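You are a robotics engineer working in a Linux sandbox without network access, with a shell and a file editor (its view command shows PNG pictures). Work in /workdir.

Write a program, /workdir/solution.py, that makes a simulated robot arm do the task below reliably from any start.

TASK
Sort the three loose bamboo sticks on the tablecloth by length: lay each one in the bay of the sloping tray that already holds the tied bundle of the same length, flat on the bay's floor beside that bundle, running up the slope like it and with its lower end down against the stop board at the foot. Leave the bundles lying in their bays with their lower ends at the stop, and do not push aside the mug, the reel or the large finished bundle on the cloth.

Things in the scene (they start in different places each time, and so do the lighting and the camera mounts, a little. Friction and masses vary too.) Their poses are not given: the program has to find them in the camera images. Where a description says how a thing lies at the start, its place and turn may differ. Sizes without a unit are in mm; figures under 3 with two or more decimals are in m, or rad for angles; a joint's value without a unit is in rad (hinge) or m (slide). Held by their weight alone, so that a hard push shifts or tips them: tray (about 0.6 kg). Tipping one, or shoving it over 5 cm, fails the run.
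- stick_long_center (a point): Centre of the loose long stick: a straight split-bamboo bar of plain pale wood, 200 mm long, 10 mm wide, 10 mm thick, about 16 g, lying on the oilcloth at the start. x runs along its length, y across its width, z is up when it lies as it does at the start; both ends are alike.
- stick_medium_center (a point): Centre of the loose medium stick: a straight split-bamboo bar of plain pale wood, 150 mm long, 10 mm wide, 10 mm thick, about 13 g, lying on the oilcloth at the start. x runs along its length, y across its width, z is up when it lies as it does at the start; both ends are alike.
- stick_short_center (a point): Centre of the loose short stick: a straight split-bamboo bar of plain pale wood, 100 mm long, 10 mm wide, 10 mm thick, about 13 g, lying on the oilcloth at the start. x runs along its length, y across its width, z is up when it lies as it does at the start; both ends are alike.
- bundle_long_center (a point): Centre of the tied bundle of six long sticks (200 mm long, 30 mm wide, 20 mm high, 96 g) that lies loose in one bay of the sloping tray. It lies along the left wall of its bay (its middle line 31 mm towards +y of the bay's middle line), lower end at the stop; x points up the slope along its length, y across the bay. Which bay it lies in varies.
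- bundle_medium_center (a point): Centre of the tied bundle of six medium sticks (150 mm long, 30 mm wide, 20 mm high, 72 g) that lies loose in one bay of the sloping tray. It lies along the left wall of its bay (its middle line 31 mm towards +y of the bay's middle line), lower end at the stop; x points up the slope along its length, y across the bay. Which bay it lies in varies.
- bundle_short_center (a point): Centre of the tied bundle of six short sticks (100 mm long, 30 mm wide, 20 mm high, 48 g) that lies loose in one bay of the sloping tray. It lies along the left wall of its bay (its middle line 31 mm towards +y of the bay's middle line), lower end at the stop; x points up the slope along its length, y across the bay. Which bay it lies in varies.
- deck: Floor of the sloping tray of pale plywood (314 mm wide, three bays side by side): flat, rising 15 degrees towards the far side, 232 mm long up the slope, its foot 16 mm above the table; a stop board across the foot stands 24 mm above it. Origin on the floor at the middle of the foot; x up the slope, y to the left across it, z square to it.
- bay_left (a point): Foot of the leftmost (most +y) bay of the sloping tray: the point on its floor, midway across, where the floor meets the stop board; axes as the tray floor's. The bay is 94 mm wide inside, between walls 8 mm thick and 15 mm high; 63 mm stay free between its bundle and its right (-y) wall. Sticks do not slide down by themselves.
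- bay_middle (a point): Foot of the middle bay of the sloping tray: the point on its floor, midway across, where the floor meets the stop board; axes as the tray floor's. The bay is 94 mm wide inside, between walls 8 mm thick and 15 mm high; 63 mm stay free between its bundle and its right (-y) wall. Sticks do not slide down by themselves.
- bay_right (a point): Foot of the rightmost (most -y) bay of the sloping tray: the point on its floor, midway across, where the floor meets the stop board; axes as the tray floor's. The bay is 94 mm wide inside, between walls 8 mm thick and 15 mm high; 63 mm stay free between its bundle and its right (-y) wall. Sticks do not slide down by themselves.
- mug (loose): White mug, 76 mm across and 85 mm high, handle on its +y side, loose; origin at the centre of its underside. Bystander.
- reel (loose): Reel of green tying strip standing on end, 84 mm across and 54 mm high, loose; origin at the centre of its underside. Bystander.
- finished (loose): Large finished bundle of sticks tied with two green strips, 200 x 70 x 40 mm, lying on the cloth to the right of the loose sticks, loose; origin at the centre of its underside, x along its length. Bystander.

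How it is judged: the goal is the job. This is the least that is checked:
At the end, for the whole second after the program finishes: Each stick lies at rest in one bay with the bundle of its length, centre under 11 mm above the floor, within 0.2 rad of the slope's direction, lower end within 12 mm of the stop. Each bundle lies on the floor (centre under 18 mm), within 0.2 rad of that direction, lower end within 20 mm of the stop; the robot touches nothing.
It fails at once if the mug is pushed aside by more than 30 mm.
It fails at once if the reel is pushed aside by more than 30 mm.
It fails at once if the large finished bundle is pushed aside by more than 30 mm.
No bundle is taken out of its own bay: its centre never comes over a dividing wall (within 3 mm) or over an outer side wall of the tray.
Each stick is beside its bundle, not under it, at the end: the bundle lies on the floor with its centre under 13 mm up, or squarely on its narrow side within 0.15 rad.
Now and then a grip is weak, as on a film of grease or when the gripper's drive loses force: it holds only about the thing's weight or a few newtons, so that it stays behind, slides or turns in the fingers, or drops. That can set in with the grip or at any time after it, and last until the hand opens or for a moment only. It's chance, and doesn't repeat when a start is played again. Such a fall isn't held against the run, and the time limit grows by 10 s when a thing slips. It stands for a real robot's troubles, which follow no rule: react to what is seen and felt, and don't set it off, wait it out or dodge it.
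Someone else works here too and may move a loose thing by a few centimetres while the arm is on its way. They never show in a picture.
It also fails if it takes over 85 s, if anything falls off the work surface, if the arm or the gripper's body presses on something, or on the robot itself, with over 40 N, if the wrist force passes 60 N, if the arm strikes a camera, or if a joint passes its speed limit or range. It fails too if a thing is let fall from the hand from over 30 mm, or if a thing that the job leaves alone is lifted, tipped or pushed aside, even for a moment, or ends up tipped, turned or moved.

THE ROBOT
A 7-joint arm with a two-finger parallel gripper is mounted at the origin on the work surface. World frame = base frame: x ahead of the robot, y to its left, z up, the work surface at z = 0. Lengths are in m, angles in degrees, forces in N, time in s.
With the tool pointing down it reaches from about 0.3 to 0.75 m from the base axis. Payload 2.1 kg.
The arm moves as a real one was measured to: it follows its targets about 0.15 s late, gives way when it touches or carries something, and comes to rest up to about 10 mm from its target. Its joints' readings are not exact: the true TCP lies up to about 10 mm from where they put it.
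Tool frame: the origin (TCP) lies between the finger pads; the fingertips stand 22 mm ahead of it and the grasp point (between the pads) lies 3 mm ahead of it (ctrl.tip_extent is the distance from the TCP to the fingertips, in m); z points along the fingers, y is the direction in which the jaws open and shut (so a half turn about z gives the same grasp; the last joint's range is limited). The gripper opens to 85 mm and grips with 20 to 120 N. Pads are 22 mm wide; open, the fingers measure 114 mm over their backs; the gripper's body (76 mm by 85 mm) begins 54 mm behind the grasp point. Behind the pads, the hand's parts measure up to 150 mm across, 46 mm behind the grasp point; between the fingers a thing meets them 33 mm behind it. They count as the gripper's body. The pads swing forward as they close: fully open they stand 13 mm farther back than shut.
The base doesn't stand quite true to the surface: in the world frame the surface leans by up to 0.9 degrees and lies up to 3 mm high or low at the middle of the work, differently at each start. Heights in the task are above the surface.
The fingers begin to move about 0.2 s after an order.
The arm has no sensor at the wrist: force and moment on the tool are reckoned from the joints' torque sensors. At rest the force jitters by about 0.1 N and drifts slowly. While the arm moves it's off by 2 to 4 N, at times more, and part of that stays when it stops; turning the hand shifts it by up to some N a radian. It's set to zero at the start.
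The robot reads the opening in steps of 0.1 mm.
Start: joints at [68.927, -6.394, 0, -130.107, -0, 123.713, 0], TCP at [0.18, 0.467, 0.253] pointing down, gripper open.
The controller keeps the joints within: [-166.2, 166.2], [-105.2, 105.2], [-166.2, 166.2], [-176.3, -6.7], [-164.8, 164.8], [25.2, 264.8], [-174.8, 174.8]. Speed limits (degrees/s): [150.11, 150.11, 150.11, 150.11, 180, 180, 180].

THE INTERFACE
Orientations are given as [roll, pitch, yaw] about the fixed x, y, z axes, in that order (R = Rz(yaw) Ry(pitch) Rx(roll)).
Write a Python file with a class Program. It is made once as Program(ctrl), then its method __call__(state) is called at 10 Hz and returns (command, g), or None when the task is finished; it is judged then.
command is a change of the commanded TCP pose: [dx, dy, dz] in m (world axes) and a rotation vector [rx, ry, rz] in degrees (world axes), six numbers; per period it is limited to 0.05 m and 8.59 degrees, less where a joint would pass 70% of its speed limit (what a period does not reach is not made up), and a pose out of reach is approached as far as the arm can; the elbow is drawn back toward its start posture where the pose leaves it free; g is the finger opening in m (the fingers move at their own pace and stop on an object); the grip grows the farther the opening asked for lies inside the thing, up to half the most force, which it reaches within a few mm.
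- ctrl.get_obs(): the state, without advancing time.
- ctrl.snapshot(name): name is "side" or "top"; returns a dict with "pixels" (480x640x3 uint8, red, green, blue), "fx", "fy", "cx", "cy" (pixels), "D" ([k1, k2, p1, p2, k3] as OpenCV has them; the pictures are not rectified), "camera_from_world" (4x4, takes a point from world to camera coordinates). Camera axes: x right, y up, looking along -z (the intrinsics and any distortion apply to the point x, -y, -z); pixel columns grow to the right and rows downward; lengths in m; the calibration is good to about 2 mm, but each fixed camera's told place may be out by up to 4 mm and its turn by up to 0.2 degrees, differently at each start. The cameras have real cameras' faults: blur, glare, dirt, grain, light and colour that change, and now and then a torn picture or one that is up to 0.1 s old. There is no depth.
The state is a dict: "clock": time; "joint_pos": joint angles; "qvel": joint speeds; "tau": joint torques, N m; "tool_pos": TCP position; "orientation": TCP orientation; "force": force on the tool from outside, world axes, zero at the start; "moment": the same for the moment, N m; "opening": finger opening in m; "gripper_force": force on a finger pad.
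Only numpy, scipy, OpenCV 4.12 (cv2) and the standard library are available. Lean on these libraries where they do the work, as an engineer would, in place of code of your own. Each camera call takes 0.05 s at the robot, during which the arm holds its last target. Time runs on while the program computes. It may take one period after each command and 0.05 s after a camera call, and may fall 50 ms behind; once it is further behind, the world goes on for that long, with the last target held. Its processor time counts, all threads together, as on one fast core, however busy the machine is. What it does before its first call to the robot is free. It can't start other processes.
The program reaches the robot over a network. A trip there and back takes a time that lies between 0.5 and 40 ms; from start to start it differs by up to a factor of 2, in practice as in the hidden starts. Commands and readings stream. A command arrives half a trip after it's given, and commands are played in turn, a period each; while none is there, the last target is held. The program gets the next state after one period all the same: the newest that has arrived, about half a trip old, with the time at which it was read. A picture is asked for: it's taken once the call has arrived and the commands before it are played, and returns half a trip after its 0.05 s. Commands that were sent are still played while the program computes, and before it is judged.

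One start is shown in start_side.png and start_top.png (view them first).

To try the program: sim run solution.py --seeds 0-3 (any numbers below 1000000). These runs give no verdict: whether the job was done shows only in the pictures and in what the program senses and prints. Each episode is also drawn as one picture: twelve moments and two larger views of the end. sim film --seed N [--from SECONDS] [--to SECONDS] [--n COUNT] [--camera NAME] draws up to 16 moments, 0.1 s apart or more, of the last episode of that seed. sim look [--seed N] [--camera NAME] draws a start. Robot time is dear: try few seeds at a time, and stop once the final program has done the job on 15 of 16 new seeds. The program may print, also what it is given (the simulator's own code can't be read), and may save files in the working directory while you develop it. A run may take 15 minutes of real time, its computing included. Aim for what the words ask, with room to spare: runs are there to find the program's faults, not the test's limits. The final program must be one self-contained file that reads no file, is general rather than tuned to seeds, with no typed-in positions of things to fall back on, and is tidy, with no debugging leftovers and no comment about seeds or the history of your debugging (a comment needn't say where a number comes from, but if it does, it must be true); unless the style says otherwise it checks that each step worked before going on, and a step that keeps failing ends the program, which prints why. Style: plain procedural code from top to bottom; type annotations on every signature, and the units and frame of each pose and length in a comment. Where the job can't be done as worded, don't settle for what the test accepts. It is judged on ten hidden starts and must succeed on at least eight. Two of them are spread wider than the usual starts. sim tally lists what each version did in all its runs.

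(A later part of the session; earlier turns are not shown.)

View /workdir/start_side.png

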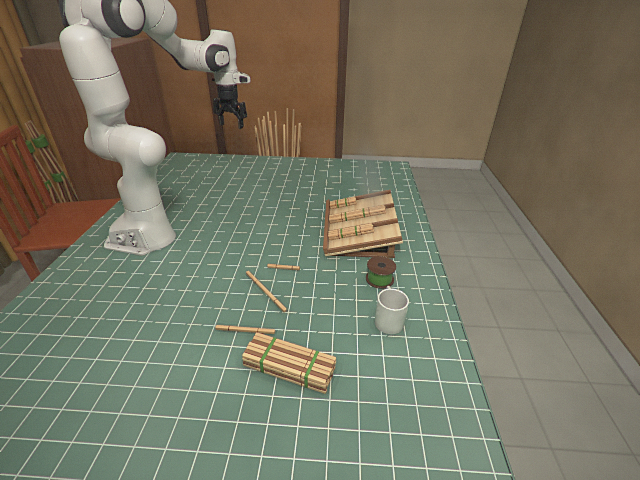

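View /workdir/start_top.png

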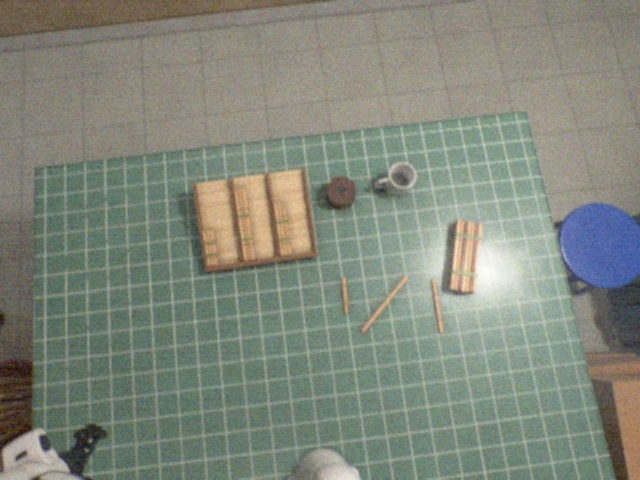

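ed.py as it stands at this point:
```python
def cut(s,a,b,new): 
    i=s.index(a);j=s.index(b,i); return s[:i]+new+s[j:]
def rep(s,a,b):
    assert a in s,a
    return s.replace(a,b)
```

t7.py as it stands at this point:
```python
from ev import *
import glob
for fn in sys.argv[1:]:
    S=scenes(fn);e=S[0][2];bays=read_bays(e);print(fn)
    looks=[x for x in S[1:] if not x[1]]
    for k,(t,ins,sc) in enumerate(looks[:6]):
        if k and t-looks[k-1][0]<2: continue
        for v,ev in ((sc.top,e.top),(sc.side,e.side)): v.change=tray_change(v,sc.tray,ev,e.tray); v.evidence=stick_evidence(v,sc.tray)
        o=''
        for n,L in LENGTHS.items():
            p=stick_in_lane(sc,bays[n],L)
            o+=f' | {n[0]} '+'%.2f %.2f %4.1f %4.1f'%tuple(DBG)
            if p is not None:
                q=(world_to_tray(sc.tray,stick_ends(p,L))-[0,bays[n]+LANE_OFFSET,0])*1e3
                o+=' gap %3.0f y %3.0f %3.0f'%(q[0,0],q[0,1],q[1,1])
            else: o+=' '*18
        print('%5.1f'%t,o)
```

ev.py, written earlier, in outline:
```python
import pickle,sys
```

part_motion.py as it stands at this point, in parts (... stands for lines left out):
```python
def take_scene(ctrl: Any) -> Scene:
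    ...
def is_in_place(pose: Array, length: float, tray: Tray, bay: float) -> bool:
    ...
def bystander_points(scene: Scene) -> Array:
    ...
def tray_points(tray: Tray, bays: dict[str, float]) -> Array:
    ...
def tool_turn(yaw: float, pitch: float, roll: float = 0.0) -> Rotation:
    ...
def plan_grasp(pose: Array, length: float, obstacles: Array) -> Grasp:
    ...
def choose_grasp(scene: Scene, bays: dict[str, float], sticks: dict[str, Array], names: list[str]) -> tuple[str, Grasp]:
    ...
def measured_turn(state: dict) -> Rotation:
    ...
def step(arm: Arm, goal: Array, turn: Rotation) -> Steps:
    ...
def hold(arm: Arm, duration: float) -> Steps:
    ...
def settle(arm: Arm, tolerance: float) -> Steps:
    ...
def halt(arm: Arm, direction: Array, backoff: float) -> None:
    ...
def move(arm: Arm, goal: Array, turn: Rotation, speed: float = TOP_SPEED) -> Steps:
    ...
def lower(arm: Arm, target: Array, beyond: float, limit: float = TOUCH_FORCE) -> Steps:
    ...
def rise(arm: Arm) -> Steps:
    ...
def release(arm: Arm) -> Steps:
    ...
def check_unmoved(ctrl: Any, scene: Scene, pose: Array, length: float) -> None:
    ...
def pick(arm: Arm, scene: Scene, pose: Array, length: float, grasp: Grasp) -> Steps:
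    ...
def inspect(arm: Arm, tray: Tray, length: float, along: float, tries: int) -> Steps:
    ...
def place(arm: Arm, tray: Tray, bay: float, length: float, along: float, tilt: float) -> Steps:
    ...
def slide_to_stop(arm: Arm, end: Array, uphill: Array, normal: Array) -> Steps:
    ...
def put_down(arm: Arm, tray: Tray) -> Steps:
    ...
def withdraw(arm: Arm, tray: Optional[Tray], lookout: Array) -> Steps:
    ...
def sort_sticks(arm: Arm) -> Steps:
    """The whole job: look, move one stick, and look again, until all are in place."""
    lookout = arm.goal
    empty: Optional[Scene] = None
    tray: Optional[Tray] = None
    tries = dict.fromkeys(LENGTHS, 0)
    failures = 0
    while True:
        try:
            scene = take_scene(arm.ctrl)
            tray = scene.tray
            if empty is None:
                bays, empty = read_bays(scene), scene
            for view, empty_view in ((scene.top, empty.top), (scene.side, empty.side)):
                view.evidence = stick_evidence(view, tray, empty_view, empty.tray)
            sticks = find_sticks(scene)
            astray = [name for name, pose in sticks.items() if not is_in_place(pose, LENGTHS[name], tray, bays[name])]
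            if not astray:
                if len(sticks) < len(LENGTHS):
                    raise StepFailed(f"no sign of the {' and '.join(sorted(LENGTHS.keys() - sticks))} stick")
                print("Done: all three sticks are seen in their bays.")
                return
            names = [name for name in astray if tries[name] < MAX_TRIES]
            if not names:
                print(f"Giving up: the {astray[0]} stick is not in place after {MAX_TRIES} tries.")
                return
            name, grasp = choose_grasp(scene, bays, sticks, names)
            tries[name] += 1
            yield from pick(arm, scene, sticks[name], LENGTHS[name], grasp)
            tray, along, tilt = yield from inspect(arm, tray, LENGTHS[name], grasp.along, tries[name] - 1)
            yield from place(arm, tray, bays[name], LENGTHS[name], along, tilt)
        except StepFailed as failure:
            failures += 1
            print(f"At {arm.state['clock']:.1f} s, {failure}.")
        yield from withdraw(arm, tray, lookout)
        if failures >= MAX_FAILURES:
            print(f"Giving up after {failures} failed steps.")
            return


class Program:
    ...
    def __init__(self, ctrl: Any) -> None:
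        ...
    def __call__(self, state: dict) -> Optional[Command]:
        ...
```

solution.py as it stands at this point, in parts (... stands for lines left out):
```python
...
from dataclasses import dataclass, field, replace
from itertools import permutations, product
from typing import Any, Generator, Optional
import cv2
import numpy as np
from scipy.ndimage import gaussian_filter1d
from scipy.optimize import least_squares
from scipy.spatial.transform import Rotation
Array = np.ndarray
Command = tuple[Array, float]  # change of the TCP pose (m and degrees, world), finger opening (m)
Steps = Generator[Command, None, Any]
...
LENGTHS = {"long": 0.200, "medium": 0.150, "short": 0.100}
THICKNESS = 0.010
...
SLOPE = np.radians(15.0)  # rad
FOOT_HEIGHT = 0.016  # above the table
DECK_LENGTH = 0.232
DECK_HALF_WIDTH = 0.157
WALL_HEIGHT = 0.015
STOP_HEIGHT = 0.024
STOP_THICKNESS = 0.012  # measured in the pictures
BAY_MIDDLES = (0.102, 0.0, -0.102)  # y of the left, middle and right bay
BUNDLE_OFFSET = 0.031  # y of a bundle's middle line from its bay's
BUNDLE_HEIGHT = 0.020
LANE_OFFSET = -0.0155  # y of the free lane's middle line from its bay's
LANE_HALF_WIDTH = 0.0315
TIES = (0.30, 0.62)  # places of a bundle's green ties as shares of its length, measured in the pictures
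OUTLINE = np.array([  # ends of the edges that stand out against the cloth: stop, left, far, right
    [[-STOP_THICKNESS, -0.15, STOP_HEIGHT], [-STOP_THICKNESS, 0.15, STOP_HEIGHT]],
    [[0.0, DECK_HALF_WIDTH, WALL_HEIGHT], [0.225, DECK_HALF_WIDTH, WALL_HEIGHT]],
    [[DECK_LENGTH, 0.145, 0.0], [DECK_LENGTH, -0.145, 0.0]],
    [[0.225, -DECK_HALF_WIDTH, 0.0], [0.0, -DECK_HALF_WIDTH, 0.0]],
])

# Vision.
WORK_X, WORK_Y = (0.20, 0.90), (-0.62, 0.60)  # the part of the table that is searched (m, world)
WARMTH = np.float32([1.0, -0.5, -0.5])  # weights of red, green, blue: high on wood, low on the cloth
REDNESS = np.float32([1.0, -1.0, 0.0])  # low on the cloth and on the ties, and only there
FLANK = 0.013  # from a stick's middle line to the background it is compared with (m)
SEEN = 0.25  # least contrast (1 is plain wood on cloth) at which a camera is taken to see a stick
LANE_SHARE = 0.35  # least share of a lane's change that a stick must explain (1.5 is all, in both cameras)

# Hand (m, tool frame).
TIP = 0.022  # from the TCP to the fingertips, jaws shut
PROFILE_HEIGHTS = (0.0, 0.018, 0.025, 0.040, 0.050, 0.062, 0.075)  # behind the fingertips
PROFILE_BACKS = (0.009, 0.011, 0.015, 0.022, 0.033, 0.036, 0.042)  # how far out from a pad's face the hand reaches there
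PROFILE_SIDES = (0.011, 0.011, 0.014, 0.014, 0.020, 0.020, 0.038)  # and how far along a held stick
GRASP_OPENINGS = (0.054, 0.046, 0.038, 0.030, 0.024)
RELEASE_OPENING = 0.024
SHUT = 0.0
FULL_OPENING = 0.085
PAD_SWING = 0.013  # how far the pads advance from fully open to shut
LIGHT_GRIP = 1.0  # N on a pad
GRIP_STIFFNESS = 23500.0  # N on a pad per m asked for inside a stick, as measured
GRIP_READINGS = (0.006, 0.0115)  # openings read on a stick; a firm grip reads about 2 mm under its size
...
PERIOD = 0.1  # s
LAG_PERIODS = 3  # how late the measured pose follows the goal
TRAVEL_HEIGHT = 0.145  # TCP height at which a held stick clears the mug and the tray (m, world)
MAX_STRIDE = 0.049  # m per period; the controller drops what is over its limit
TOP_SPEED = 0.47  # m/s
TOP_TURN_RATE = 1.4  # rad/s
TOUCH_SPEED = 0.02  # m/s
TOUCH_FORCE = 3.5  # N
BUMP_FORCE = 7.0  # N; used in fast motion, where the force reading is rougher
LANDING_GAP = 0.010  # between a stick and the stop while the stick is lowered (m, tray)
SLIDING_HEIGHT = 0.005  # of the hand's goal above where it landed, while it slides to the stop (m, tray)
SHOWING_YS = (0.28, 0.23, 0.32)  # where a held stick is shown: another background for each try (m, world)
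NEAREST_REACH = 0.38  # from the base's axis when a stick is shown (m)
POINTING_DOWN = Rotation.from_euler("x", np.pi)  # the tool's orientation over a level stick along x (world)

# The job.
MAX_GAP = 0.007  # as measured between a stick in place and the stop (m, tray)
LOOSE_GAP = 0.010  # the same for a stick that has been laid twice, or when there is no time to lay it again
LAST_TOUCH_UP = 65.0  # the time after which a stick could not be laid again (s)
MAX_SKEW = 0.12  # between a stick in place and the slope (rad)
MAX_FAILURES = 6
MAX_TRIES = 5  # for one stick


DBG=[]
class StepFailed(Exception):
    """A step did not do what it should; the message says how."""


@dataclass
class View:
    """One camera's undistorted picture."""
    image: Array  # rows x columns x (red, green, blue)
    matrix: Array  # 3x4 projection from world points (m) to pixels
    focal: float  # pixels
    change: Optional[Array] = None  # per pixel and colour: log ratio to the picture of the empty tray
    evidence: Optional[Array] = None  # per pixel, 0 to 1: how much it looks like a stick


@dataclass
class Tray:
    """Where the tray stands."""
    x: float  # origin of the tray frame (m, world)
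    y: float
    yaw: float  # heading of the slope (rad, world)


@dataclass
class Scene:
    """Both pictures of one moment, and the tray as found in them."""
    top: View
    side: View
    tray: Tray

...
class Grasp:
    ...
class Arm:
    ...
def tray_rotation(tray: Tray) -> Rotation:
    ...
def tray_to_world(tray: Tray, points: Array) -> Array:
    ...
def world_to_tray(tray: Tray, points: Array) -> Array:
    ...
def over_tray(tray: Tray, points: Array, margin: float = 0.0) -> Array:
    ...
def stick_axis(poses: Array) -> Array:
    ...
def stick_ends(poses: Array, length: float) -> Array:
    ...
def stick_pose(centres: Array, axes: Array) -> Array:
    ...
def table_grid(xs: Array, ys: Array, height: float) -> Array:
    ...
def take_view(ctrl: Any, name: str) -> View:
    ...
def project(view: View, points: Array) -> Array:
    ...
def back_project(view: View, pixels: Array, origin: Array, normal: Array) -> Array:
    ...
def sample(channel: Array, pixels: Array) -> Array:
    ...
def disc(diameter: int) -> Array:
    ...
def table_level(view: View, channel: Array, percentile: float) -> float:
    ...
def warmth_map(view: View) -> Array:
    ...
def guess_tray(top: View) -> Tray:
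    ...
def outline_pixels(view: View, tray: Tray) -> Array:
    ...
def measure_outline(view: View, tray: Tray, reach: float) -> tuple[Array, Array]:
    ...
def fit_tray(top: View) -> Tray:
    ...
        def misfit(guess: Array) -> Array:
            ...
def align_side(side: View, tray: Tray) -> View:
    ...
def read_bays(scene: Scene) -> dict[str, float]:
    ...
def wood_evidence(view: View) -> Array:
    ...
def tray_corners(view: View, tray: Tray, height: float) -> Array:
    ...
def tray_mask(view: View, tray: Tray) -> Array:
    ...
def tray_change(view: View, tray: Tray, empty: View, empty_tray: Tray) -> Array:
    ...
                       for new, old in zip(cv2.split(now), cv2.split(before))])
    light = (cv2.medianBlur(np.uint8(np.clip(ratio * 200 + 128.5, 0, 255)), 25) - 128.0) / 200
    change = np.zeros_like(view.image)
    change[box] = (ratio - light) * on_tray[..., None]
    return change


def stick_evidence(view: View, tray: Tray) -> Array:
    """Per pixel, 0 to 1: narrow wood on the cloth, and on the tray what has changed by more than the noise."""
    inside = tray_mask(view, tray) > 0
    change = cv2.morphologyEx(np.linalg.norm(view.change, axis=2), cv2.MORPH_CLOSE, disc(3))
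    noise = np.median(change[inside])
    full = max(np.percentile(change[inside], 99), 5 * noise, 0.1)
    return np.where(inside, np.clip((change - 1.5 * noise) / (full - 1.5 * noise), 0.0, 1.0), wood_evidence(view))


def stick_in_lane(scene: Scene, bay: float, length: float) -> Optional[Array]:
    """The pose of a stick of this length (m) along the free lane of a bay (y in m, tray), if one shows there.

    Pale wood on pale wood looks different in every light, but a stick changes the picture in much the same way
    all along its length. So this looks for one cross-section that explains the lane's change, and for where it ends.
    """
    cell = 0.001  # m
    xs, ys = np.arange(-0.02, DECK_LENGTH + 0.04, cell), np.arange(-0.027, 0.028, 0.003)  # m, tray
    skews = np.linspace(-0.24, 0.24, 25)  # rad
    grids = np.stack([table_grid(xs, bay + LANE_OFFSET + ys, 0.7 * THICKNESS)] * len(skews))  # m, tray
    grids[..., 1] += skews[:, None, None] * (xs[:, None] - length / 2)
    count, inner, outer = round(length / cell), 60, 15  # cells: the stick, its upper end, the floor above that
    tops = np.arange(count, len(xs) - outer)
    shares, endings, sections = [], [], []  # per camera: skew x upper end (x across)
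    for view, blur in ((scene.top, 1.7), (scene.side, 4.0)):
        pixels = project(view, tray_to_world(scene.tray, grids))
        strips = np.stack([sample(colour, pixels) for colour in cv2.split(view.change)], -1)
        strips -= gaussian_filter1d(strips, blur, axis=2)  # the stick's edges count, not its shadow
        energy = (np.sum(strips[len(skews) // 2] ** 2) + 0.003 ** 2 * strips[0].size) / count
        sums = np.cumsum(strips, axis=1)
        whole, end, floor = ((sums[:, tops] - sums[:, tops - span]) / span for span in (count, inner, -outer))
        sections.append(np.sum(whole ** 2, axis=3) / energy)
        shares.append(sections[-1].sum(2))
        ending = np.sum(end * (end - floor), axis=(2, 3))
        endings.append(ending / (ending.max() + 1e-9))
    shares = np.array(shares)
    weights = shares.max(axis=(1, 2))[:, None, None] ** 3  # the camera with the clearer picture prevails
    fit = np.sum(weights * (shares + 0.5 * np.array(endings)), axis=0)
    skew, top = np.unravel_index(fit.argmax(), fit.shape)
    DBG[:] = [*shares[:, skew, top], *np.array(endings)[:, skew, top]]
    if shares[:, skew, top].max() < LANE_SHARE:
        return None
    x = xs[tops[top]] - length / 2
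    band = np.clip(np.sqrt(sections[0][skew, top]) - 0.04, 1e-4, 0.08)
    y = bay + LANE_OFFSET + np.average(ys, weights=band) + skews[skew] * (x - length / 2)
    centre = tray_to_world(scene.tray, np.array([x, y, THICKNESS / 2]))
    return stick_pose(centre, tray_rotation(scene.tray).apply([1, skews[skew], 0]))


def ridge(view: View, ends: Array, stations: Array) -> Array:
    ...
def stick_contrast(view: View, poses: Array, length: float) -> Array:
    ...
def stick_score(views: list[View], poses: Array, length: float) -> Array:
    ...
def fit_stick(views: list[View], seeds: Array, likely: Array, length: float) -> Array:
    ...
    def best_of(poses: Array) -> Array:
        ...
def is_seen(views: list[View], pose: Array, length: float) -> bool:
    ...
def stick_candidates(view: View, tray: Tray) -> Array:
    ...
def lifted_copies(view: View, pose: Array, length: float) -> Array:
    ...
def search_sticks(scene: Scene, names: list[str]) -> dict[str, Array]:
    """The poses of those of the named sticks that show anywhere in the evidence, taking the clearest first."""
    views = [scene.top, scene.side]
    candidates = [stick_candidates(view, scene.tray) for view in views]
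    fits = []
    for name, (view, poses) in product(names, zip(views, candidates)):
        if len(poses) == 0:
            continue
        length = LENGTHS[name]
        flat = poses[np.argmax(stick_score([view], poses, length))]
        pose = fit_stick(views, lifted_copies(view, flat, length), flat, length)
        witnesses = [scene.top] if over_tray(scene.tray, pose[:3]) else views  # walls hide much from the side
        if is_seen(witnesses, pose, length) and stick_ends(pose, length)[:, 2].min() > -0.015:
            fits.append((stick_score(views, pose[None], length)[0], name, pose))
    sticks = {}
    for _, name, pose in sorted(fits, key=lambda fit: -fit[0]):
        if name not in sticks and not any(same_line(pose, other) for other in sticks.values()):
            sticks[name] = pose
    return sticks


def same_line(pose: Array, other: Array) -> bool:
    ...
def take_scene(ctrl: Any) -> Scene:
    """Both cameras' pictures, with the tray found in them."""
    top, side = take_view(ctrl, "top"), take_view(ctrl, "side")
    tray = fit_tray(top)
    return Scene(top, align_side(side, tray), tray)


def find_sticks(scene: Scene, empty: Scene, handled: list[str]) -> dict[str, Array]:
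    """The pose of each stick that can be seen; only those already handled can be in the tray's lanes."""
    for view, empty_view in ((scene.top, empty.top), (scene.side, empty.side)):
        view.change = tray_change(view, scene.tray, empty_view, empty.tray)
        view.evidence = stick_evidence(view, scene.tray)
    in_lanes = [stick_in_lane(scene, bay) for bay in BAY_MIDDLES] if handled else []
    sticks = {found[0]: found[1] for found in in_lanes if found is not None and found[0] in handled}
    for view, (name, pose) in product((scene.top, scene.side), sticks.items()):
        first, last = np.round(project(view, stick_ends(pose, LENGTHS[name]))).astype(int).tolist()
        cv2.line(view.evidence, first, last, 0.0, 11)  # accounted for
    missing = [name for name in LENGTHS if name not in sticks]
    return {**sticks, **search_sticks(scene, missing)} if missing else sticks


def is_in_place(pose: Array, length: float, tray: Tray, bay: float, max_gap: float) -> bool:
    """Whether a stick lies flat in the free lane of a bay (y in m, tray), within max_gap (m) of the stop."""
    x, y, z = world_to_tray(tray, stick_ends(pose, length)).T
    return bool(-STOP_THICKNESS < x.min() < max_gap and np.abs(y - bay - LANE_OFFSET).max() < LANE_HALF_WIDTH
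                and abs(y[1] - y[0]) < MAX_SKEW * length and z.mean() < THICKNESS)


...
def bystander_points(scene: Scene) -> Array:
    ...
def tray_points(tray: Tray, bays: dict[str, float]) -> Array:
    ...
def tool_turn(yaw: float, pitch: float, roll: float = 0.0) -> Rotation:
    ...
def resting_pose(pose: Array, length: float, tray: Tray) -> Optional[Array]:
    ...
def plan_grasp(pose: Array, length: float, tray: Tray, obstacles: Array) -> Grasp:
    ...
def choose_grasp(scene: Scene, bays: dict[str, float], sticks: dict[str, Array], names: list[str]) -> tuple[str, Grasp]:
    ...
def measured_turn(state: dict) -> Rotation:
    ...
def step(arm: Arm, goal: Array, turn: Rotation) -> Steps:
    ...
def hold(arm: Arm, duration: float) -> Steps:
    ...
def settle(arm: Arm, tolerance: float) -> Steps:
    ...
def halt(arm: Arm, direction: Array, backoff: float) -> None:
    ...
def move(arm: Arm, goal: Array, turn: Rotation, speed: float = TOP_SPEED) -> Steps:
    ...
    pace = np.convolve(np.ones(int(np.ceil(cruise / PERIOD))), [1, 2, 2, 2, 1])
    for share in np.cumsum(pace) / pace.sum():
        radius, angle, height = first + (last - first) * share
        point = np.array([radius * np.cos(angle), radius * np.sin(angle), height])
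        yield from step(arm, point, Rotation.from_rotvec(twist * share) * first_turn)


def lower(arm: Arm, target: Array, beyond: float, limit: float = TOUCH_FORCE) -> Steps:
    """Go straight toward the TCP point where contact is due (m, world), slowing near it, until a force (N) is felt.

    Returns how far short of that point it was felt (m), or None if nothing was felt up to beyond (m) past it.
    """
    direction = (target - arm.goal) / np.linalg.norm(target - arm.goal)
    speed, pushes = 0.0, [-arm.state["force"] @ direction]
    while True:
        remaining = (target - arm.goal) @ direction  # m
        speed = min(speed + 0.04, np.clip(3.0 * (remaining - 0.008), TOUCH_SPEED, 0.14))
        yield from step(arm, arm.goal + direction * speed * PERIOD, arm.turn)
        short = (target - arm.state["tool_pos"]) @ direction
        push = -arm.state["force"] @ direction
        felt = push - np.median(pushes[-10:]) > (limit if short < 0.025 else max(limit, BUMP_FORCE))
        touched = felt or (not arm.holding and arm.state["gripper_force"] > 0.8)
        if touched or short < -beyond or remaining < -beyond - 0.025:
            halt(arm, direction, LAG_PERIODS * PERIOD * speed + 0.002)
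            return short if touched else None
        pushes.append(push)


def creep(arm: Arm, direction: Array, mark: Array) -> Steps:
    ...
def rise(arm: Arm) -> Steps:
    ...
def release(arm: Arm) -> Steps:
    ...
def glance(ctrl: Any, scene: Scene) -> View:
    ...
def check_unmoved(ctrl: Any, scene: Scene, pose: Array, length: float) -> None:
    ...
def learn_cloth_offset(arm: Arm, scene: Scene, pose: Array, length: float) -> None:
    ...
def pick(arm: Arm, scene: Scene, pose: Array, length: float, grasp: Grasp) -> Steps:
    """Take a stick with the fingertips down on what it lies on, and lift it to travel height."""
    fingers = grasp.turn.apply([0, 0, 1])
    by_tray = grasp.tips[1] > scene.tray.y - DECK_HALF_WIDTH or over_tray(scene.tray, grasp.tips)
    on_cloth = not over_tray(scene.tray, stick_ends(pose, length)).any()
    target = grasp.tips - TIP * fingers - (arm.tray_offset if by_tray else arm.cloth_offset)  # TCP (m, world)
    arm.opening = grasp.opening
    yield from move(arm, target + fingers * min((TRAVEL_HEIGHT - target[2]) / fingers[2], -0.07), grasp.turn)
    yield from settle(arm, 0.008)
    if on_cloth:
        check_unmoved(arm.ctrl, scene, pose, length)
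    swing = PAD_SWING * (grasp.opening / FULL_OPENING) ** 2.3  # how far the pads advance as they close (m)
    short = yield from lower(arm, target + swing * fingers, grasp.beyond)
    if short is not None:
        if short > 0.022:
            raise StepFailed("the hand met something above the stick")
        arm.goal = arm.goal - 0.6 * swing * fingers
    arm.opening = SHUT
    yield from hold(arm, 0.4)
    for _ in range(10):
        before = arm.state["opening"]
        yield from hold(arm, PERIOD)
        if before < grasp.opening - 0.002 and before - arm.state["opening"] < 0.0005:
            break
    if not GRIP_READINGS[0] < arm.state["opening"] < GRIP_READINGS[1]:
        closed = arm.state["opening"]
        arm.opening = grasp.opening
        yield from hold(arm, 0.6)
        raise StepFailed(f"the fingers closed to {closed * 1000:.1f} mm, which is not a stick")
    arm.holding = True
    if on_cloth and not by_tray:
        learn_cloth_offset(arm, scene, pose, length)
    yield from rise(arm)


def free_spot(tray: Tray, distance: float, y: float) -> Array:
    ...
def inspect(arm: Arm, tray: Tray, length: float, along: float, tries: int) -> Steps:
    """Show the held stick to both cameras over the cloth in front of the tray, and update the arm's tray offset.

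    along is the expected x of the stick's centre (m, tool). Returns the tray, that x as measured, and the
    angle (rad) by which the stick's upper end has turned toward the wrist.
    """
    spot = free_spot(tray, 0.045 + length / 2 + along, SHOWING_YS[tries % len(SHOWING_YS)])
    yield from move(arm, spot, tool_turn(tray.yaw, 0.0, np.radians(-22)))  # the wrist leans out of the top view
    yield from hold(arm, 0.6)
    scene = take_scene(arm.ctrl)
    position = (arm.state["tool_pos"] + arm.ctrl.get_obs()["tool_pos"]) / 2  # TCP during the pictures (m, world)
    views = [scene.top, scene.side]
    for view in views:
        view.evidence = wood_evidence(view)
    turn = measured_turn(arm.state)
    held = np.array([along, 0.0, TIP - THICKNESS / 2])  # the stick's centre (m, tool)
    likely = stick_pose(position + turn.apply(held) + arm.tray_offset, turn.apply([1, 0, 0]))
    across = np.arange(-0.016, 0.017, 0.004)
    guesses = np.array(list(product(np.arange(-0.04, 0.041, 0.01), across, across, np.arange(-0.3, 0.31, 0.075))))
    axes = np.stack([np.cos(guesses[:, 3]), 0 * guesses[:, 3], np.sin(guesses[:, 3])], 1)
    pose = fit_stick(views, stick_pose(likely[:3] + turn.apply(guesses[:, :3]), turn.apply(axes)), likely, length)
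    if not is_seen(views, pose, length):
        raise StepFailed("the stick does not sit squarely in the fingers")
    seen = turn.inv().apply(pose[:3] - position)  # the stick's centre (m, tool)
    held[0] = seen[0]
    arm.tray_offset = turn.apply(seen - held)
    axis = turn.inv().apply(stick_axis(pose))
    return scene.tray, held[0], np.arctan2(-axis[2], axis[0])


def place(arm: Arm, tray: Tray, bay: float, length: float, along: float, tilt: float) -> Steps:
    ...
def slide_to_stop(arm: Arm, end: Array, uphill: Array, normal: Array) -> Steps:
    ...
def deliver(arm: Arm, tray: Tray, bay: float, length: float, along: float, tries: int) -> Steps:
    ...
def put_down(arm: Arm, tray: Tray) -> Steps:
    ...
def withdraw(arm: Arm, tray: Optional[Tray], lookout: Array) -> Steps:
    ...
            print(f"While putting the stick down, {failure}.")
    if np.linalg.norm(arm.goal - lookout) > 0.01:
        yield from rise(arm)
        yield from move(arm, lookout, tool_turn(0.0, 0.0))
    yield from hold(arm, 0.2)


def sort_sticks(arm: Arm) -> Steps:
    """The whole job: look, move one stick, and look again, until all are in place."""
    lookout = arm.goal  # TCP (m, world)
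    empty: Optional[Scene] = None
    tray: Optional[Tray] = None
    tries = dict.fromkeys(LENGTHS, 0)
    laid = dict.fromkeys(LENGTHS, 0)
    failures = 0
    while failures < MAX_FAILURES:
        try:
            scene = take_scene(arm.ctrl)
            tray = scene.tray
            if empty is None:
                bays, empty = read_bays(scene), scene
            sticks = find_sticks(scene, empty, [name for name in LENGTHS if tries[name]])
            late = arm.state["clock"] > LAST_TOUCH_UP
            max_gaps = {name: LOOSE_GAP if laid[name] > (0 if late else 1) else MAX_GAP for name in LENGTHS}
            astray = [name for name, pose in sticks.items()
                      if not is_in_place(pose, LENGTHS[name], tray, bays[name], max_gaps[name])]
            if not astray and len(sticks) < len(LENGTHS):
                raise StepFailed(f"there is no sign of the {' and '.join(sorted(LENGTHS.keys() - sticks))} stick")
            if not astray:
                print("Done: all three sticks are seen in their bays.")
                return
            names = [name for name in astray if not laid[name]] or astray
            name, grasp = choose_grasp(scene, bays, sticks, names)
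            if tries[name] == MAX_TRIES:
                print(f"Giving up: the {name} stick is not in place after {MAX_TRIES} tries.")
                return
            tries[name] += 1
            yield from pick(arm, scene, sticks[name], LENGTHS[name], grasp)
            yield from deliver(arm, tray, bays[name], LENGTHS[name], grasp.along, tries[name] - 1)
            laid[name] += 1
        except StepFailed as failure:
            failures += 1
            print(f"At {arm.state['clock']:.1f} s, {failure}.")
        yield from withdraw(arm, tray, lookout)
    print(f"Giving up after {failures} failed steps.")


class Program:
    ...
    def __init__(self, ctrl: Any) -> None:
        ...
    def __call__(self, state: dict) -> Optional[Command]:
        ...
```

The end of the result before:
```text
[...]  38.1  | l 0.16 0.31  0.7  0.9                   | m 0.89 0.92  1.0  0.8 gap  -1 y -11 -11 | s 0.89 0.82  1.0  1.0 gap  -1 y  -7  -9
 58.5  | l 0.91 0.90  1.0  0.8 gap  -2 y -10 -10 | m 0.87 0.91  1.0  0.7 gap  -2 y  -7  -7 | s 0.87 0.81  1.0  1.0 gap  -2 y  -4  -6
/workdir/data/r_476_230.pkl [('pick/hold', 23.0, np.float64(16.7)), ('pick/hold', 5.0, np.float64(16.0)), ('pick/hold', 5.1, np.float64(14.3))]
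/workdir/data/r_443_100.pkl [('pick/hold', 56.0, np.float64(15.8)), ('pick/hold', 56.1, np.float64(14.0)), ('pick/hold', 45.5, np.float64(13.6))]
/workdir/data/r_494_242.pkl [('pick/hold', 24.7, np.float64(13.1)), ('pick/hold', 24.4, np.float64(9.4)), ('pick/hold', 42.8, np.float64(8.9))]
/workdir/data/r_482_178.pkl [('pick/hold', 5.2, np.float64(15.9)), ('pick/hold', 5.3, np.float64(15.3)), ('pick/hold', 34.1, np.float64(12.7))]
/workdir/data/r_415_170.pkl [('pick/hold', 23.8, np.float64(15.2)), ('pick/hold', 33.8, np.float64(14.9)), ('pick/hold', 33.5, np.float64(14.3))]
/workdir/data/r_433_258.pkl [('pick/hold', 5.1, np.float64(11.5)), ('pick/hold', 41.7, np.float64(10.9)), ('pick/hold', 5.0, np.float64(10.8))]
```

```bash
cd /workdir; python3 - <<'E'
from ed import *
s=open('solution.py').read()
s=rep(s,'''    count, inner, outer =''','''    in_lane = np.abs(grids[..., 1:2] - bay - LANE_OFFSET) < LANE_HALF_WIDTH
    count, inner, outer =''')
s=rep(s,"cv2.split(view.change)], -1)\n","cv2.split(view.change)], -1) * in_lane\n")
s=rep(s,"(np.sum(strips[len(skews) // 2] ** 2) +","(np.sum(strips ** 2, axis=(1, 2, 3)).max() +")
s=rep(s,"if shares[:, skew, top].max() < LANE_SHARE","if shares[:, skew, top] @ [1.0, 0.5] < LANE_SHARE")
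s=rep(s,"LANE_SHARE = 0.35 ","LANE_SHARE = 0.55 ")
s=cut(s,"    in_lanes = [","    for view, (name, pose) in product","""    in_lanes = {name: stick_in_lane(scene, bays[name], LENGTHS[name]) for name in handled}
    sticks = {name: pose for name, pose in in_lanes.items() if pose is not None}
""").replace("def find_sticks(scene: Scene, empty: Scene, handled","def find_sticks(scene: Scene, empty: Scene, bays: dict[str, float], handled")
s=rep(s,"        witnesses =","        DBG2.append((name,pose,[stick_contrast(v,pose[None],length)[0] for v in views],bool(over_tray(scene.tray,pose[:3]))))\n        witnesses =").replace("DBG=[]","DBG=[];DBG2=[]")
open('solution.py','w').write(s)
E
python3 t7.py data/r_* data/old/r_* | cut -c1-130 > l.txt; grep -v data l.txt | tr '|' '\n' | awk 'NF>=5{s=$2+$3/2; if(NF>5)print "P",s,$7,$9,$10; else print "A",s}' | sort -k2 -n | awk '($2>.3&&$2<.9)' | tr '\n' ';'
cat > t8.py <<'E'
from ev import *
out=[]
for fn in sys.argv[1:]:
    S=scenes(fn);e=S[0][2];bays=read_bays(e)
    looks=[x for x in S if not x[1]]
    for k,(t,ins,sc) in enumerate(looks):
        if k and t-looks[k-1][0]<2: continue
        find_sticks(sc,e,bays,list(LENGTHS) if k else []);DBG2.clear()
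        st=search_sticks(sc,list(LENGTHS))
        for n,p,c,o in DBG2:
            if n in st and p is st[n]:
                if o or c[0][0]<.55 or c[1][0]<.4: print(fn[-11:-4],'%5.1f'%t,n,p,c[0],c[1],'TRAY' if o else '')
E
echo; python3 t8.py data/r_* data/old/r_*
```

```text
A 0.31;A 0.31;A 0.315;A 0.32;A 0.33;A 0.355;A 0.37;A 0.385;A 0.415;A 0.43;A 0.435;A 0.445;A 0.445;A 0.45;A 0.48;A 0.48;A 0.515;P 0.65 0 -3 -3;P 0.69 2 -4 -;P 0.75 -1 -3 -3;P 0.765 0 -4 -4;P 0.8 -1 -3 -7;P 0.815 0 1 -5;P 0.815 1 -5 -9;P 0.855 -2 -1 -5;P 0.865 -2 -4 -8;
433_258  54.0 short [ 0.43  0.36  0.    1.47 -0.05] [0.45 0.44 0.12] [-0.  0.  0.] 
443_100   0.0 long [ 0.58 -0.21  0.   -0.11 -0.01] [0.41 0.09 0.26] [0.99 0.94 0.82] 
443_100   0.0 medium [ 0.37 -0.22  0.01 -0.12  0.  ] [0. 0. 0.] [0.89 0.81 0.84] 
443_100   0.0 short [ 0.42 -0.32  0.    1.3   0.03] [0. 0. 0.] [0.92 0.86 0.83] 
443_100  19.5 medium [ 0.36 -0.21  0.   -0.1   0.01] [0.   0.   0.01] [0.88 0.82 0.86] 
443_100  19.5 short [ 0.42 -0.32  0.01  1.34  0.03] [0. 0. 0.] [0.91 0.76 0.81] 
443_100  39.8 medium [ 0.37 -0.22  0.   -0.11 -0.01] [0.01 0.   0.06] [0.89 0.82 0.86] 
443_100  39.8 short [ 0.52  0.04  0.06 -0.11  0.32] [0.76 0.59 0.22] [0.45 0.56 0.  ] TRAY
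443_100  50.5 long [ 0.57  0.26  0.01 -0.05 -0.09] [0.71 0.41 0.31] [-0.  0.  0.] 
443_100  50.5 medium [ 0.37 -0.22  0.   -0.12 -0.01] [0.05 0.   0.14] [0.88 0.86 0.88] 
443_100  50.5 short [ 0.51  0.04  0.06 -0.11  0.29] [0.74 0.61 0.28] [0.3  0.42 0.  ] TRAY
443_100  69.1 short [ 0.49  0.04  0.05 -0.12  0.27] [0.76 0.3  0.3 ] [0.51 0.24 0.6 ] TRAY
443_100  77.6 long [0.44 0.06 0.03 1.45 0.04] [0.28 0.49 0.39] [0.19 0.62 0.24] TRAY
443_100  77.6 short [ 0.57 -0.07  0.08 -0.18  0.26] [0.51 0.15 0.41] [0.6  0.25 0.81] TRAY
494_242   0.0 medium [ 0.58 -0.03  0.01 -1.4   0.  ] [0.54 0.33 0.46] [0.97 0.8  0.7 ] 
433_266   0.0 long [ 0.59 -0.29  0.   -1.03  0.  ] [0.88 0.59 0.61] [0.37 0.29 0.48] 
433_266   0.0 medium [ 0.48  0.01  0.   -0.31  0.  ] [0.81 0.56 0.57] [0.32 0.14 0.32]
```

```bash
cd /workdir; python3 - <<'E'
from ed import *
import re
s=open('solution.py').read()
s=re.sub(r'.*DBG.*\n','',s)
s=rep(s,"LANE_SHARE = 0.55 ","LANE_SHARE = 0.58 ")
s=cut(s,'def stick_evidence(','def stick_in_lane','''def cloth_evidence(view: View, tray: Tray) -> Array:
    """Per pixel, 0 to 1: narrow wood, apart from the tray and its rim."""
    return wood_evidence(view) * (1 - cv2.dilate(tray_mask(view, tray), disc(5)))


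def change_evidence(view: View, tray: Tray) -> Array:
    """Per pixel, 0 to 1: how much more than the noise the tray has changed since it was empty."""
    change = cv2.morphologyEx(np.linalg.norm(view.change, axis=2), cv2.MORPH_CLOSE, disc(3))
    noise, most = np.percentile(change[tray_mask(view, tray) > 0], [50, 99])
    return np.float32(np.clip((change - 1.5 * noise) / (max(most, 5 * noise, 0.1) - 1.5 * noise), 0.0, 1.0))


''')
s=cut(s,'def find_sticks(','def is_in_place','''def find_sticks(scene: Scene, empty: Scene, bays: dict[str, float], jobs: dict[str, Job]) -> dict[str, Array]:
    """The pose of each stick that can be seen, looking wherever its history may have left it."""
    views = [scene.top, scene.side]
    for view in views:
        view.evidence = cloth_evidence(view, scene.tray)
    sticks = search_sticks(scene, [name for name, job in jobs.items() if not job.laid])
    handled = [name for name, job in jobs.items() if job.tries > 0 and name not in sticks]
    if handled:
        for view, empty_view in zip(views, (empty.top, empty.side)):
            view.change = tray_change(view, scene.tray, empty_view, empty.tray)
        in_lanes = {name: stick_in_lane(scene, bays[name], LENGTHS[name]) for name in handled}
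        sticks.update({name: pose for name, pose in in_lanes.items() if pose is not None})
    dropped = [name for name in handled if name not in sticks and not jobs[name].laid]
    if dropped:
        rest = Scene(replace(scene.top), replace(scene.side), scene.tray)
        for view in (rest.top, rest.side):
            view.evidence = np.maximum(view.evidence, change_evidence(view, scene.tray))
            for name, pose in sticks.items():  # rub out the sticks already accounted for
                first, last = np.round(project(view, stick_ends(pose, LENGTHS[name]))).astype(int).tolist()
                cv2.line(view.evidence, first, last, 0.0, 9)
        sticks.update(search_sticks(rest, dropped))
    return sticks


''')
s=rep(s,'''    views = [scene.top, scene.side]
    candidates =''','''    if not names:
        return {}
    views = [scene.top, scene.side]
    candidates =''')
s=rep(s,'''@dataclass
class Arm:''','''@dataclass
class Job:
    """What has been done with one stick."""
    tries: int = 0  # times the arm has gone for it
    layings: int = 0  # times it was laid in its bay with every step going as it should
    laid: bool = False  # whether that is the last thing that happened to it


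@dataclass
class Arm:''')
s=cut(s,'def move(','def lower(','''def move(arm: Arm, goal: Array, turn: Rotation, speed: float = TOP_SPEED, inward: bool = False) -> Steps:
    """Swing smoothly round the base to a TCP goal (m, world) at up to speed (m/s), if inward then close to the base."""
    first, last = (np.array([np.hypot(x, y), np.arctan2(y, x), z]) for x, y, z in (arm.goal, goal))  # m, rad, m
    shares = np.linspace(0.0, 1.0, 41)
    radius, angle, height = np.linspace(first, last, len(shares)).T
    swing = last[1] - first[1]
    if inward:
        radius -= 4 * shares * (1 - shares) * np.clip(radius.mean() - NEAREST_REACH, 0.0, 0.2 * abs(swing))
    path = np.stack([radius * np.cos(angle), radius * np.sin(angle), height], 1)  # m, world
    first_turn, twist = arm.turn, (turn * arm.turn.inv()).as_rotvec()
    turning = max(abs(swing), np.linalg.norm(twist), 1.05 * np.linalg.norm(twist - [0, 0, swing]))  # rad
    least = max(turning / TOP_TURN_RATE, 2 * PERIOD) / (len(shares) - 1)  # s for each piece of the path
    times = np.append(0.0, np.cumsum(np.maximum(np.linalg.norm(np.diff(path, axis=0), axis=1) / speed, least)))
    pace = np.convolve(np.ones(int(np.ceil(times[-1] / PERIOD))), [1, 2, 2, 2, 1])
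    for share in np.interp(np.cumsum(pace) / pace.sum() * times[-1], times, shares):
        point = np.array([np.interp(share, shares, coordinate) for coordinate in path.T])
        yield from step(arm, point, Rotation.from_rotvec(twist * share) * first_turn)


''')
s=rep(s,"    yield from move(arm, spot, tool_turn(tray.yaw, 0.0, np.radians(-22)))  # the wrist leans out of the top view","    yield from move(arm, spot, tool_turn(tray.yaw, 0.0, SHOWING_ROLL), inward=True)")
s=rep(s,"NEAREST_REACH = 0.38  # from the base's axis when a stick is shown (m)","SHOWING_ROLL = np.radians(-22.0)  # leans the wrist out of the top camera's view of a held stick (rad)\nNEAREST_REACH = 0.38  # from the base's axis, while a stick is carried round the tray or shown (m)")
s=rep(s,"target + swing * fingers, grasp.beyond)","target, swing + grasp.beyond)").replace("if short > 0.022","if short > 0.018")
s=cut(s,'def sort_sticks(','class Program','''def sticks_astray(scene: Scene, bays: dict[str, float], jobs: dict[str, Job], sticks: dict[str, Array],
                  clock: float) -> list[str]:
    """The names of the sticks to move next at this time (s): first those not yet laid, then those to lay again."""
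    astray = []
    for name, pose in sticks.items():
        lenient = jobs[name].layings > 1 or clock > LAST_TOUCH_UP
        if not is_in_place(pose, LENGTHS[name], scene.tray, bays[name], LOOSE_GAP if lenient else MAX_GAP):
            astray.append(name)
    lost = [name for name, job in jobs.items() if name not in sticks and not job.laid]
    if lost and not astray:
        raise StepFailed(f"there is no sign of the {' or the '.join(lost)} stick")
    return [name for name in astray if not jobs[name].laid] or astray


def sort_sticks(arm: Arm) -> Steps:
    """The whole job: look, move one stick, and look again, until all are in place."""
    lookout = arm.goal  # TCP (m, world)
    empty: Optional[Scene] = None
    tray: Optional[Tray] = None
    jobs = {name: Job() for name in LENGTHS}
    failures = 0
    while failures < MAX_FAILURES:
        try:
            scene = take_scene(arm.ctrl)
            tray = scene.tray
            if empty is None:
                bays, empty = read_bays(scene), scene
            sticks = find_sticks(scene, empty, bays, jobs)
            names = sticks_astray(scene, bays, jobs, sticks, arm.state["clock"])
            if not names:
                for name in LENGTHS.keys() - sticks:
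                    print(f"The {name} stick was laid by feel, but the pictures are too poor to confirm it.")
                print("Done: the three sticks are in their bays.")
                return
            name, grasp = choose_grasp(scene, bays, sticks, names)
            job = jobs[name]
            if job.tries == MAX_TRIES:
                print(f"Giving up: the {name} stick is not in place after {MAX_TRIES} tries.")
                return
            job.tries, job.laid = job.tries + 1, False
            yield from pick(arm, scene, sticks[name], LENGTHS[name], grasp)
            yield from deliver(arm, tray, bays[name], LENGTHS[name], grasp.along, job.tries - 1)
            job.layings, job.laid = job.layings + 1, True
        except StepFailed as failure:
            failures += 1
            print(f"At {arm.state['clock']:.1f} s, {failure}.")
        yield from withdraw(arm, tray, lookout)
    print(f"Giving up after {failures} failed steps.")


''')
open('solution.py','w').write(s)
E
cat > part_fault.py <<'E'

# fault injection: the first stick is mislaid in a way that depends on the start
_place=place; DONE=[]
def place(arm,tray,bay,length,along,tilt):
    if DONE:
        yield from _place(arm,tray,bay,length,along,tilt); return
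    DONE.append(1); mode=MODES.get(int(tray.y*100+.0),0); print('FAULT',mode)
    uphill,_,normal=tray_rotation(tray).as_matrix().T
    if mode==0: c,yaw=[length/2+.025,bay+LANE_OFFSET+.004,.005],.08       # in lane, gap
    if mode==1: c,yaw=[.12,.0-.0155,.024],.9       # across walls
    if mode==2: c,yaw=[.13,(bay+.102 if bay<.05 else bay-.102)+LANE_OFFSET,.005],-.1   # wrong bay
    if mode==3: c,yaw=[-.02,.0-.0155,.03],.3   # leaning on the stop
    turn=Rotation.from_rotvec(normal*yaw)*tool_turn(tray.yaw,SLOPE-tilt)
    target=tray_to_world(tray,np.array(c))-turn.apply([along,0,TIP-.005])-arm.tray_offset
    yield from move(arm,target+.06*normal,turn,speed=.3); yield from settle(arm,.006)
    yield from lower(arm,target,.01); yield from release(arm)
    raise StepFailed('injected')
E
mv data/r_* data/old; (cat solution.py part_dev.py part_fault.py; echo "MODES={26:0,25:0,17:1,16:2,27:3}") > dev.py; sim run dev.py --seeds 0-3
```

```text
seed 0: ran (84.43 s, 2.15 s of it while the program computed)
  peaks (forces smoothed over 0.04 s; joint_speed as a share of its limit): {'wrist_N': 16.27, 'joint_speed': 0.52}
  printed:
    0.0 grasp long [ 0.545 -0.258  0.   ] 0.054 -0.0 0.022
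    5.5 touch early by 1.6
    6.2 cloth offset [ 2.1  1.1 -0. ]
    9.8 inspect tray [511.7 260.2  -8.5] along -4.0 tilt -0.9 eye [ 0.7  4.4 -9.9]
    FAULT 0
    13.7 touch early by 1.1
    At 14.1 s, injected.
    17.0  in tray 0.2 [[31.0, -6.0], [231.0, 6.0]] False
    17.0 grasp medium [ 0.411 -0.143  0.   ] 0.054 -0.0 0.022
    22.9 touch early by 1.3
    23.6 cloth offset [-1.2  3.9 -0. ]
    At 24.4 s, the stick slipped out of the fingers.
    28.0  in tray 0.2 [[31.0, -6.0], [231.0, 6.0]] False
    28.0 grasp medium [ 0.41  -0.143 -0.   ] 0.054 -0.0 0.022
    33.5 touch early by 1.3
    34.2 cloth offset [-1.2  3.8 -0. ]
    38.0 inspect tray [512.1 260.7  -8.4] along -6.9 tilt -1.9 eye [ 0.6  4.8 -9.3]
    41.8 touch early by 3.1
    46.5  in tray 0.2 [[31.0, -8.0], [231.0, 4.0]] False
    46.5  in tray 0.15 [[-1.0, -2.0], [149.0, -8.0]] True
    46.5 grasp short [ 0.393 -0.31  -0.   ] 0.054 -0.0 0.022
    52.4 touch early by 0.3
    53.1 cloth offset [-0.7  3.6 -0. ]
    57.5 inspect tray [512.1 260.7  -8.5] along -6.1 tilt -3.4 eye [  0.8   4.9 -11.9]
    61.4 touch early by -0.7
    66.4  in tray 0.2 [[33.0, -8.0], [233.0, 4.0]] False
    66.4  in tray 0.15 [[-1.0, -0.0], [149.0, -6.0]] True
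    66.4  in tray 0.1 [[0.0, -12.0], [100.0, -12.0]] True
    66.4 grasp long [0.636 0.225 0.05 ] 0.024 -0.0 0.0059
    70.9 touch early by -1.4
    74.1 inspect tray [512.5 260.9  -8.4] along -8.9 tilt -0.7 eye [  0.6   4.5 -10.4]
    77.7 touch early by 1.1
    82.5  in tray 0.2 [[0.0, 2.0], [200.0, -2.0]] True
    82.5  in tray 0.15 [[-1.0, -0.0], [149.0, -6.0]] True
    82.5  in tray 0.1 [[1.0, -11.0], [101.0, -11.0]] True
    Done: the three sticks are in their bays.
    tray shift [1.  0.6 0. ]
    /workdir/data/r_511_260.pkl
seed 1: stopped at 95.01 s: out of time (95.01 s, 2.39 s of it while the program computed)
  peaks (forces smoothed over 0.04 s; joint_speed as a share of its limit): {'wrist_N': 16.99, 'joint_speed': 0.57}
  printed:
    0.0 grasp medium [ 0.426 -0.166  0.   ] 0.054 -0.0 0.022
    5.2 touch early by 1.6
    5.9 cloth offset [-7.2  6.6 -0. ]
    9.6 inspect tray [503.2 179.3   7.7] along -16.4 tilt -1.9 eye [-1.1  8.2 -2. ]
    FAULT 1
    13.9 touch early by -3.6
    At 14.3 s, injected.
    17.5 grasp long [ 0.556 -0.228  0.   ] 0.054 -0.0 0.022
    23.6 touch early by 1.2
    24.3 cloth offset [-7.8  6.8 -0. ]
    28.3 inspect tray [503.8 179.4   7.7] along -16.7 tilt -3.2 eye [-0.9  6.8 -0.9]
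    31.9 touch early by 3.6
    36.7  in tray 0.2 [[-3.0, -9.0], [197.0, -13.0]] True
    36.7 grasp short [ 0.593 -0.095  0.   ] 0.054 -0.0 0.022
    42.0 touch early by 1.4
    42.6 cloth offset [-6.1 12.  -0. ]
    46.1 inspect tray [503.4 179.4   7.7] along -12.9 tilt -1.6 eye [-1.   7.7 -2. ]
    48.7 touch early by 29.1
    At 48.7 s, the stick did not come down on the bay's floor; looking at it again.
    51.3 inspect tray [508.1 180.3   7.9] along -0.4 tilt -1.5 eye [-1.2  8.2 -3. ]
    53.7 touch early by 28.4
    At 53.7 s, the stick did not come down on the bay's floor.
    58.7 touch early by 5.2
    61.5  in tray 0.2 [[-2.0, -8.0], [198.0, -12.0]] True
    61.5 grasp short [0.348 0.294 0.   ] 0.054 -0.0 0.022
    65.8 touch early by -0.9
    69.2 inspect tray [513.  181.3   8.1] along -7.5 tilt -1.7 eye [-1.1  7.9 -1.9]
    71.4 touch early by 29.3
    At 71.4 s, the stick did not come down on the bay's floor; looking at it again.
    74.1 inspect tray [518.6 180.5   8.7] along -1.9 tilt -1.8 eye [-1.3  8.6 -1.5]
    76.7 touch early by 26.8
    At 76.7 s, the stick did not come down on the bay's floor.
    81.3 touch early by 6.6
    tray shift [14.9  1.   1. ]
    /workdir/data/r_503_179.pkl
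    84.2  in tray 0.2 [[0.0, -4.0], [200.0, -8.0]] True
    84.2 grasp short [0.359 0.295 0.   ] 0.054 -0.0 0.022
    88.5 touch early by 0.4
    91.7 inspect tray [522.  181.4   8.8] along -8.0 tilt -0.8 eye [-1.3  8.3 -1.9]
    94.4 touch early by 26.2
    At 94.4 s, the stick did not come down on the bay's floor; looking at it again.
seed 2: ran (60.25 s, 2.6 s of it while the program computed)
  peaks (forces smoothed over 0.04 s; joint_speed as a share of its limit): {'wrist_N': 15.43, 'joint_speed': 0.57}; upsets: ['stick_long was moved 19 mm at 3.8 s']
  printed:
    0.0 grasp short [ 0.444 -0.269 -0.   ] 0.054 -0.0 0.022
    5.7 touch early by -3.2
    6.4 cloth offset [-1.   1.2 -0. ]
    10.4 inspect tray [585.1 161.5  -7.2] along -11.6 tilt -1.2 eye [ 0.7  5.2 -9.9]
    FAULT 2
    14.2 touch early by -1.9
    At 14.6 s, injected.
    17.8  in tray 0.1 [[85.0, -105.0], [185.0, -113.0]] False
    17.8 grasp long [ 0.57  -0.273 -0.   ] 0.046 0.07 0.0096
    23.9 touch early by -0.6
    24.5 cloth offset [ 2.8  5.6 -0. ]
    28.3 inspect tray [585.4 161.5  -7.2] along -4.5 tilt -0.6 eye [ 0.4  3.2 -9.4]
    31.6 touch early by 7.9
    36.6  in tray 0.2 [[-4.0, -2.0], [196.0, -21.0]] True
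    36.6 grasp medium [ 0.589 -0.059  0.   ] 0.038 -0.04 0.0092
    41.8 touch early by 2.2
    42.4 cloth offset [ 3.2  6.1 -0. ]
    45.6 inspect tray [585.4 161.5  -7.2] along -4.6 tilt -0.3 eye [ 0.9  6.2 -9.8]
    49.9 touch early by -2.9
    55.1  in tray 0.2 [[-4.0, -1.0], [196.0, -21.0]] True
    55.1  in tray 0.15 [[-1.0, -9.0], [149.0, -9.0]] True
    At 55.1 s, there is no sign of the short stick.
    55.9  in tray 0.2 [[-4.0, -2.0], [196.0, -22.0]] True
    55.9  in tray 0.15 [[-1.0, -9.0], [149.0, -9.0]] True
    At 55.9 s, there is no sign of the short stick.
    56.5  in tray 0.2 [[-3.0, -2.0], [197.0, -22.0]] True
    56.5  in tray 0.15 [[-1.0, -10.0], [149.0, -10.0]] True
    At 56.5 s, there is no sign of the short stick.
    57.3  in tray 0.2 [[-3.0, -2.0], [197.0, -21.0]] True
    57.3  in tray 0.15 [[-1.0, -10.0], [149.0, -10.0]] True
    At 57.3 s, there is no sign of the short stick.
    58.1  in tray 0.2 [[-3.0, -1.0], [197.0, -21.0]] True
    58.1  in tray 0.15 [[-1.0, -10.0], [149.0, -10.0]] True
    At 58.1 s, there is no sign of the short stick.
    Giving up after 6 failed steps.
    tray shift [ 0.5 -0.1  0. ]
    /workdir/data/r_584_161.pkl
seed 3: ran (82.28 s, 1.65 s of it while the program computed)
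  peaks (forces smoothed over 0.04 s; joint_speed as a share of its limit): {'wrist_N': 11.8, 'joint_speed': 0.7}; upsets: ['stick_long was moved 25 mm at 2.1 s']
  printed:
    0.0 grasp short [ 0.572 -0.23   0.   ] 0.054 -0.0 0.022
    5.5 touch early by -2.0
    6.2 cloth offset [-1.1  2.5 -0. ]
    10.0 inspect tray [439.  270.5   1.4] along -6.0 tilt 1.1 eye [ 0.  -1.6 -1.7]
    FAULT 3
    13.7 touch early by -2.6
    At 14.1 s, injected.
    16.6 grasp long [ 0.507 -0.16  -0.   ] 0.054 -0.0 0.022
    22.0 touch early by -3.3
    22.7 cloth offset [-2.3  3.7 -0. ]
    26.6 inspect tray [438.8 270.6   1.5] along -5.5 tilt -1.3 eye [ 0.  -1.9 -1.2]
    30.5 touch early by 0.7
    35.5  in tray 0.2 [[-3.0, -11.0], [197.0, -11.0]] True
    35.5 grasp medium [ 0.446 -0.379  0.   ] 0.054 -0.0 0.022
    41.6 touch early by -5.2
    42.3 cloth offset [-2.6  3.7 -0. ]
    46.3 inspect tray [439.3 270.4   1.6] along -7.0 tilt -0.5 eye [ 0.  -1.5 -1.7]
    49.8 touch early by 0.4
    54.4  in tray 0.2 [[-3.0, -11.0], [197.0, -11.0]] True
    54.4  in tray 0.15 [[-1.0, -10.0], [149.0, -13.0]] True
    54.4 grasp short [0.379 0.247 0.017] 0.054 0.01 0.0201
    60.0 touch early by None
    At 61.4 s, the stick slipped out of the fingers.
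    63.9  in tray 0.2 [[-3.0, -11.0], [197.0, -11.0]] True
    63.9  in tray 0.15 [[-1.0, -10.0], [149.0, -13.0]] True
    63.9 grasp short [0.38  0.248 0.02 ] 0.054 -0.0 0.0218
    69.0 touch early by None
    72.6 inspect tray [439.5 270.2   1.7] along -4.5 tilt -4.6 eye [-0.1  0.7  4.5]
    75.8 touch early by 6.8
    80.5  in tray 0.2 [[-2.0, -10.0], [198.0, -10.0]] True
    80.5  in tray 0.15 [[-1.0, -10.0], [149.0, -13.0]] True
    80.5  in tray 0.1 [[0.0, -13.0], [100.0, -13.0]] True
    Done: the three sticks are in their bays.
    tray shift [ 1.  -0.1  0.1]
    /workdir/data/r_438_270.pkl
seed 0 drawn, picture: /workdir/pics/film_31_0.png
seed 1 drawn, picture: /workdir/pics/film_31_1.png
seed 2 drawn, picture: /workdir/pics/film_31_2.png
seed 3 drawn, picture: /workdir/pics/film_31_3.png
4 run
```

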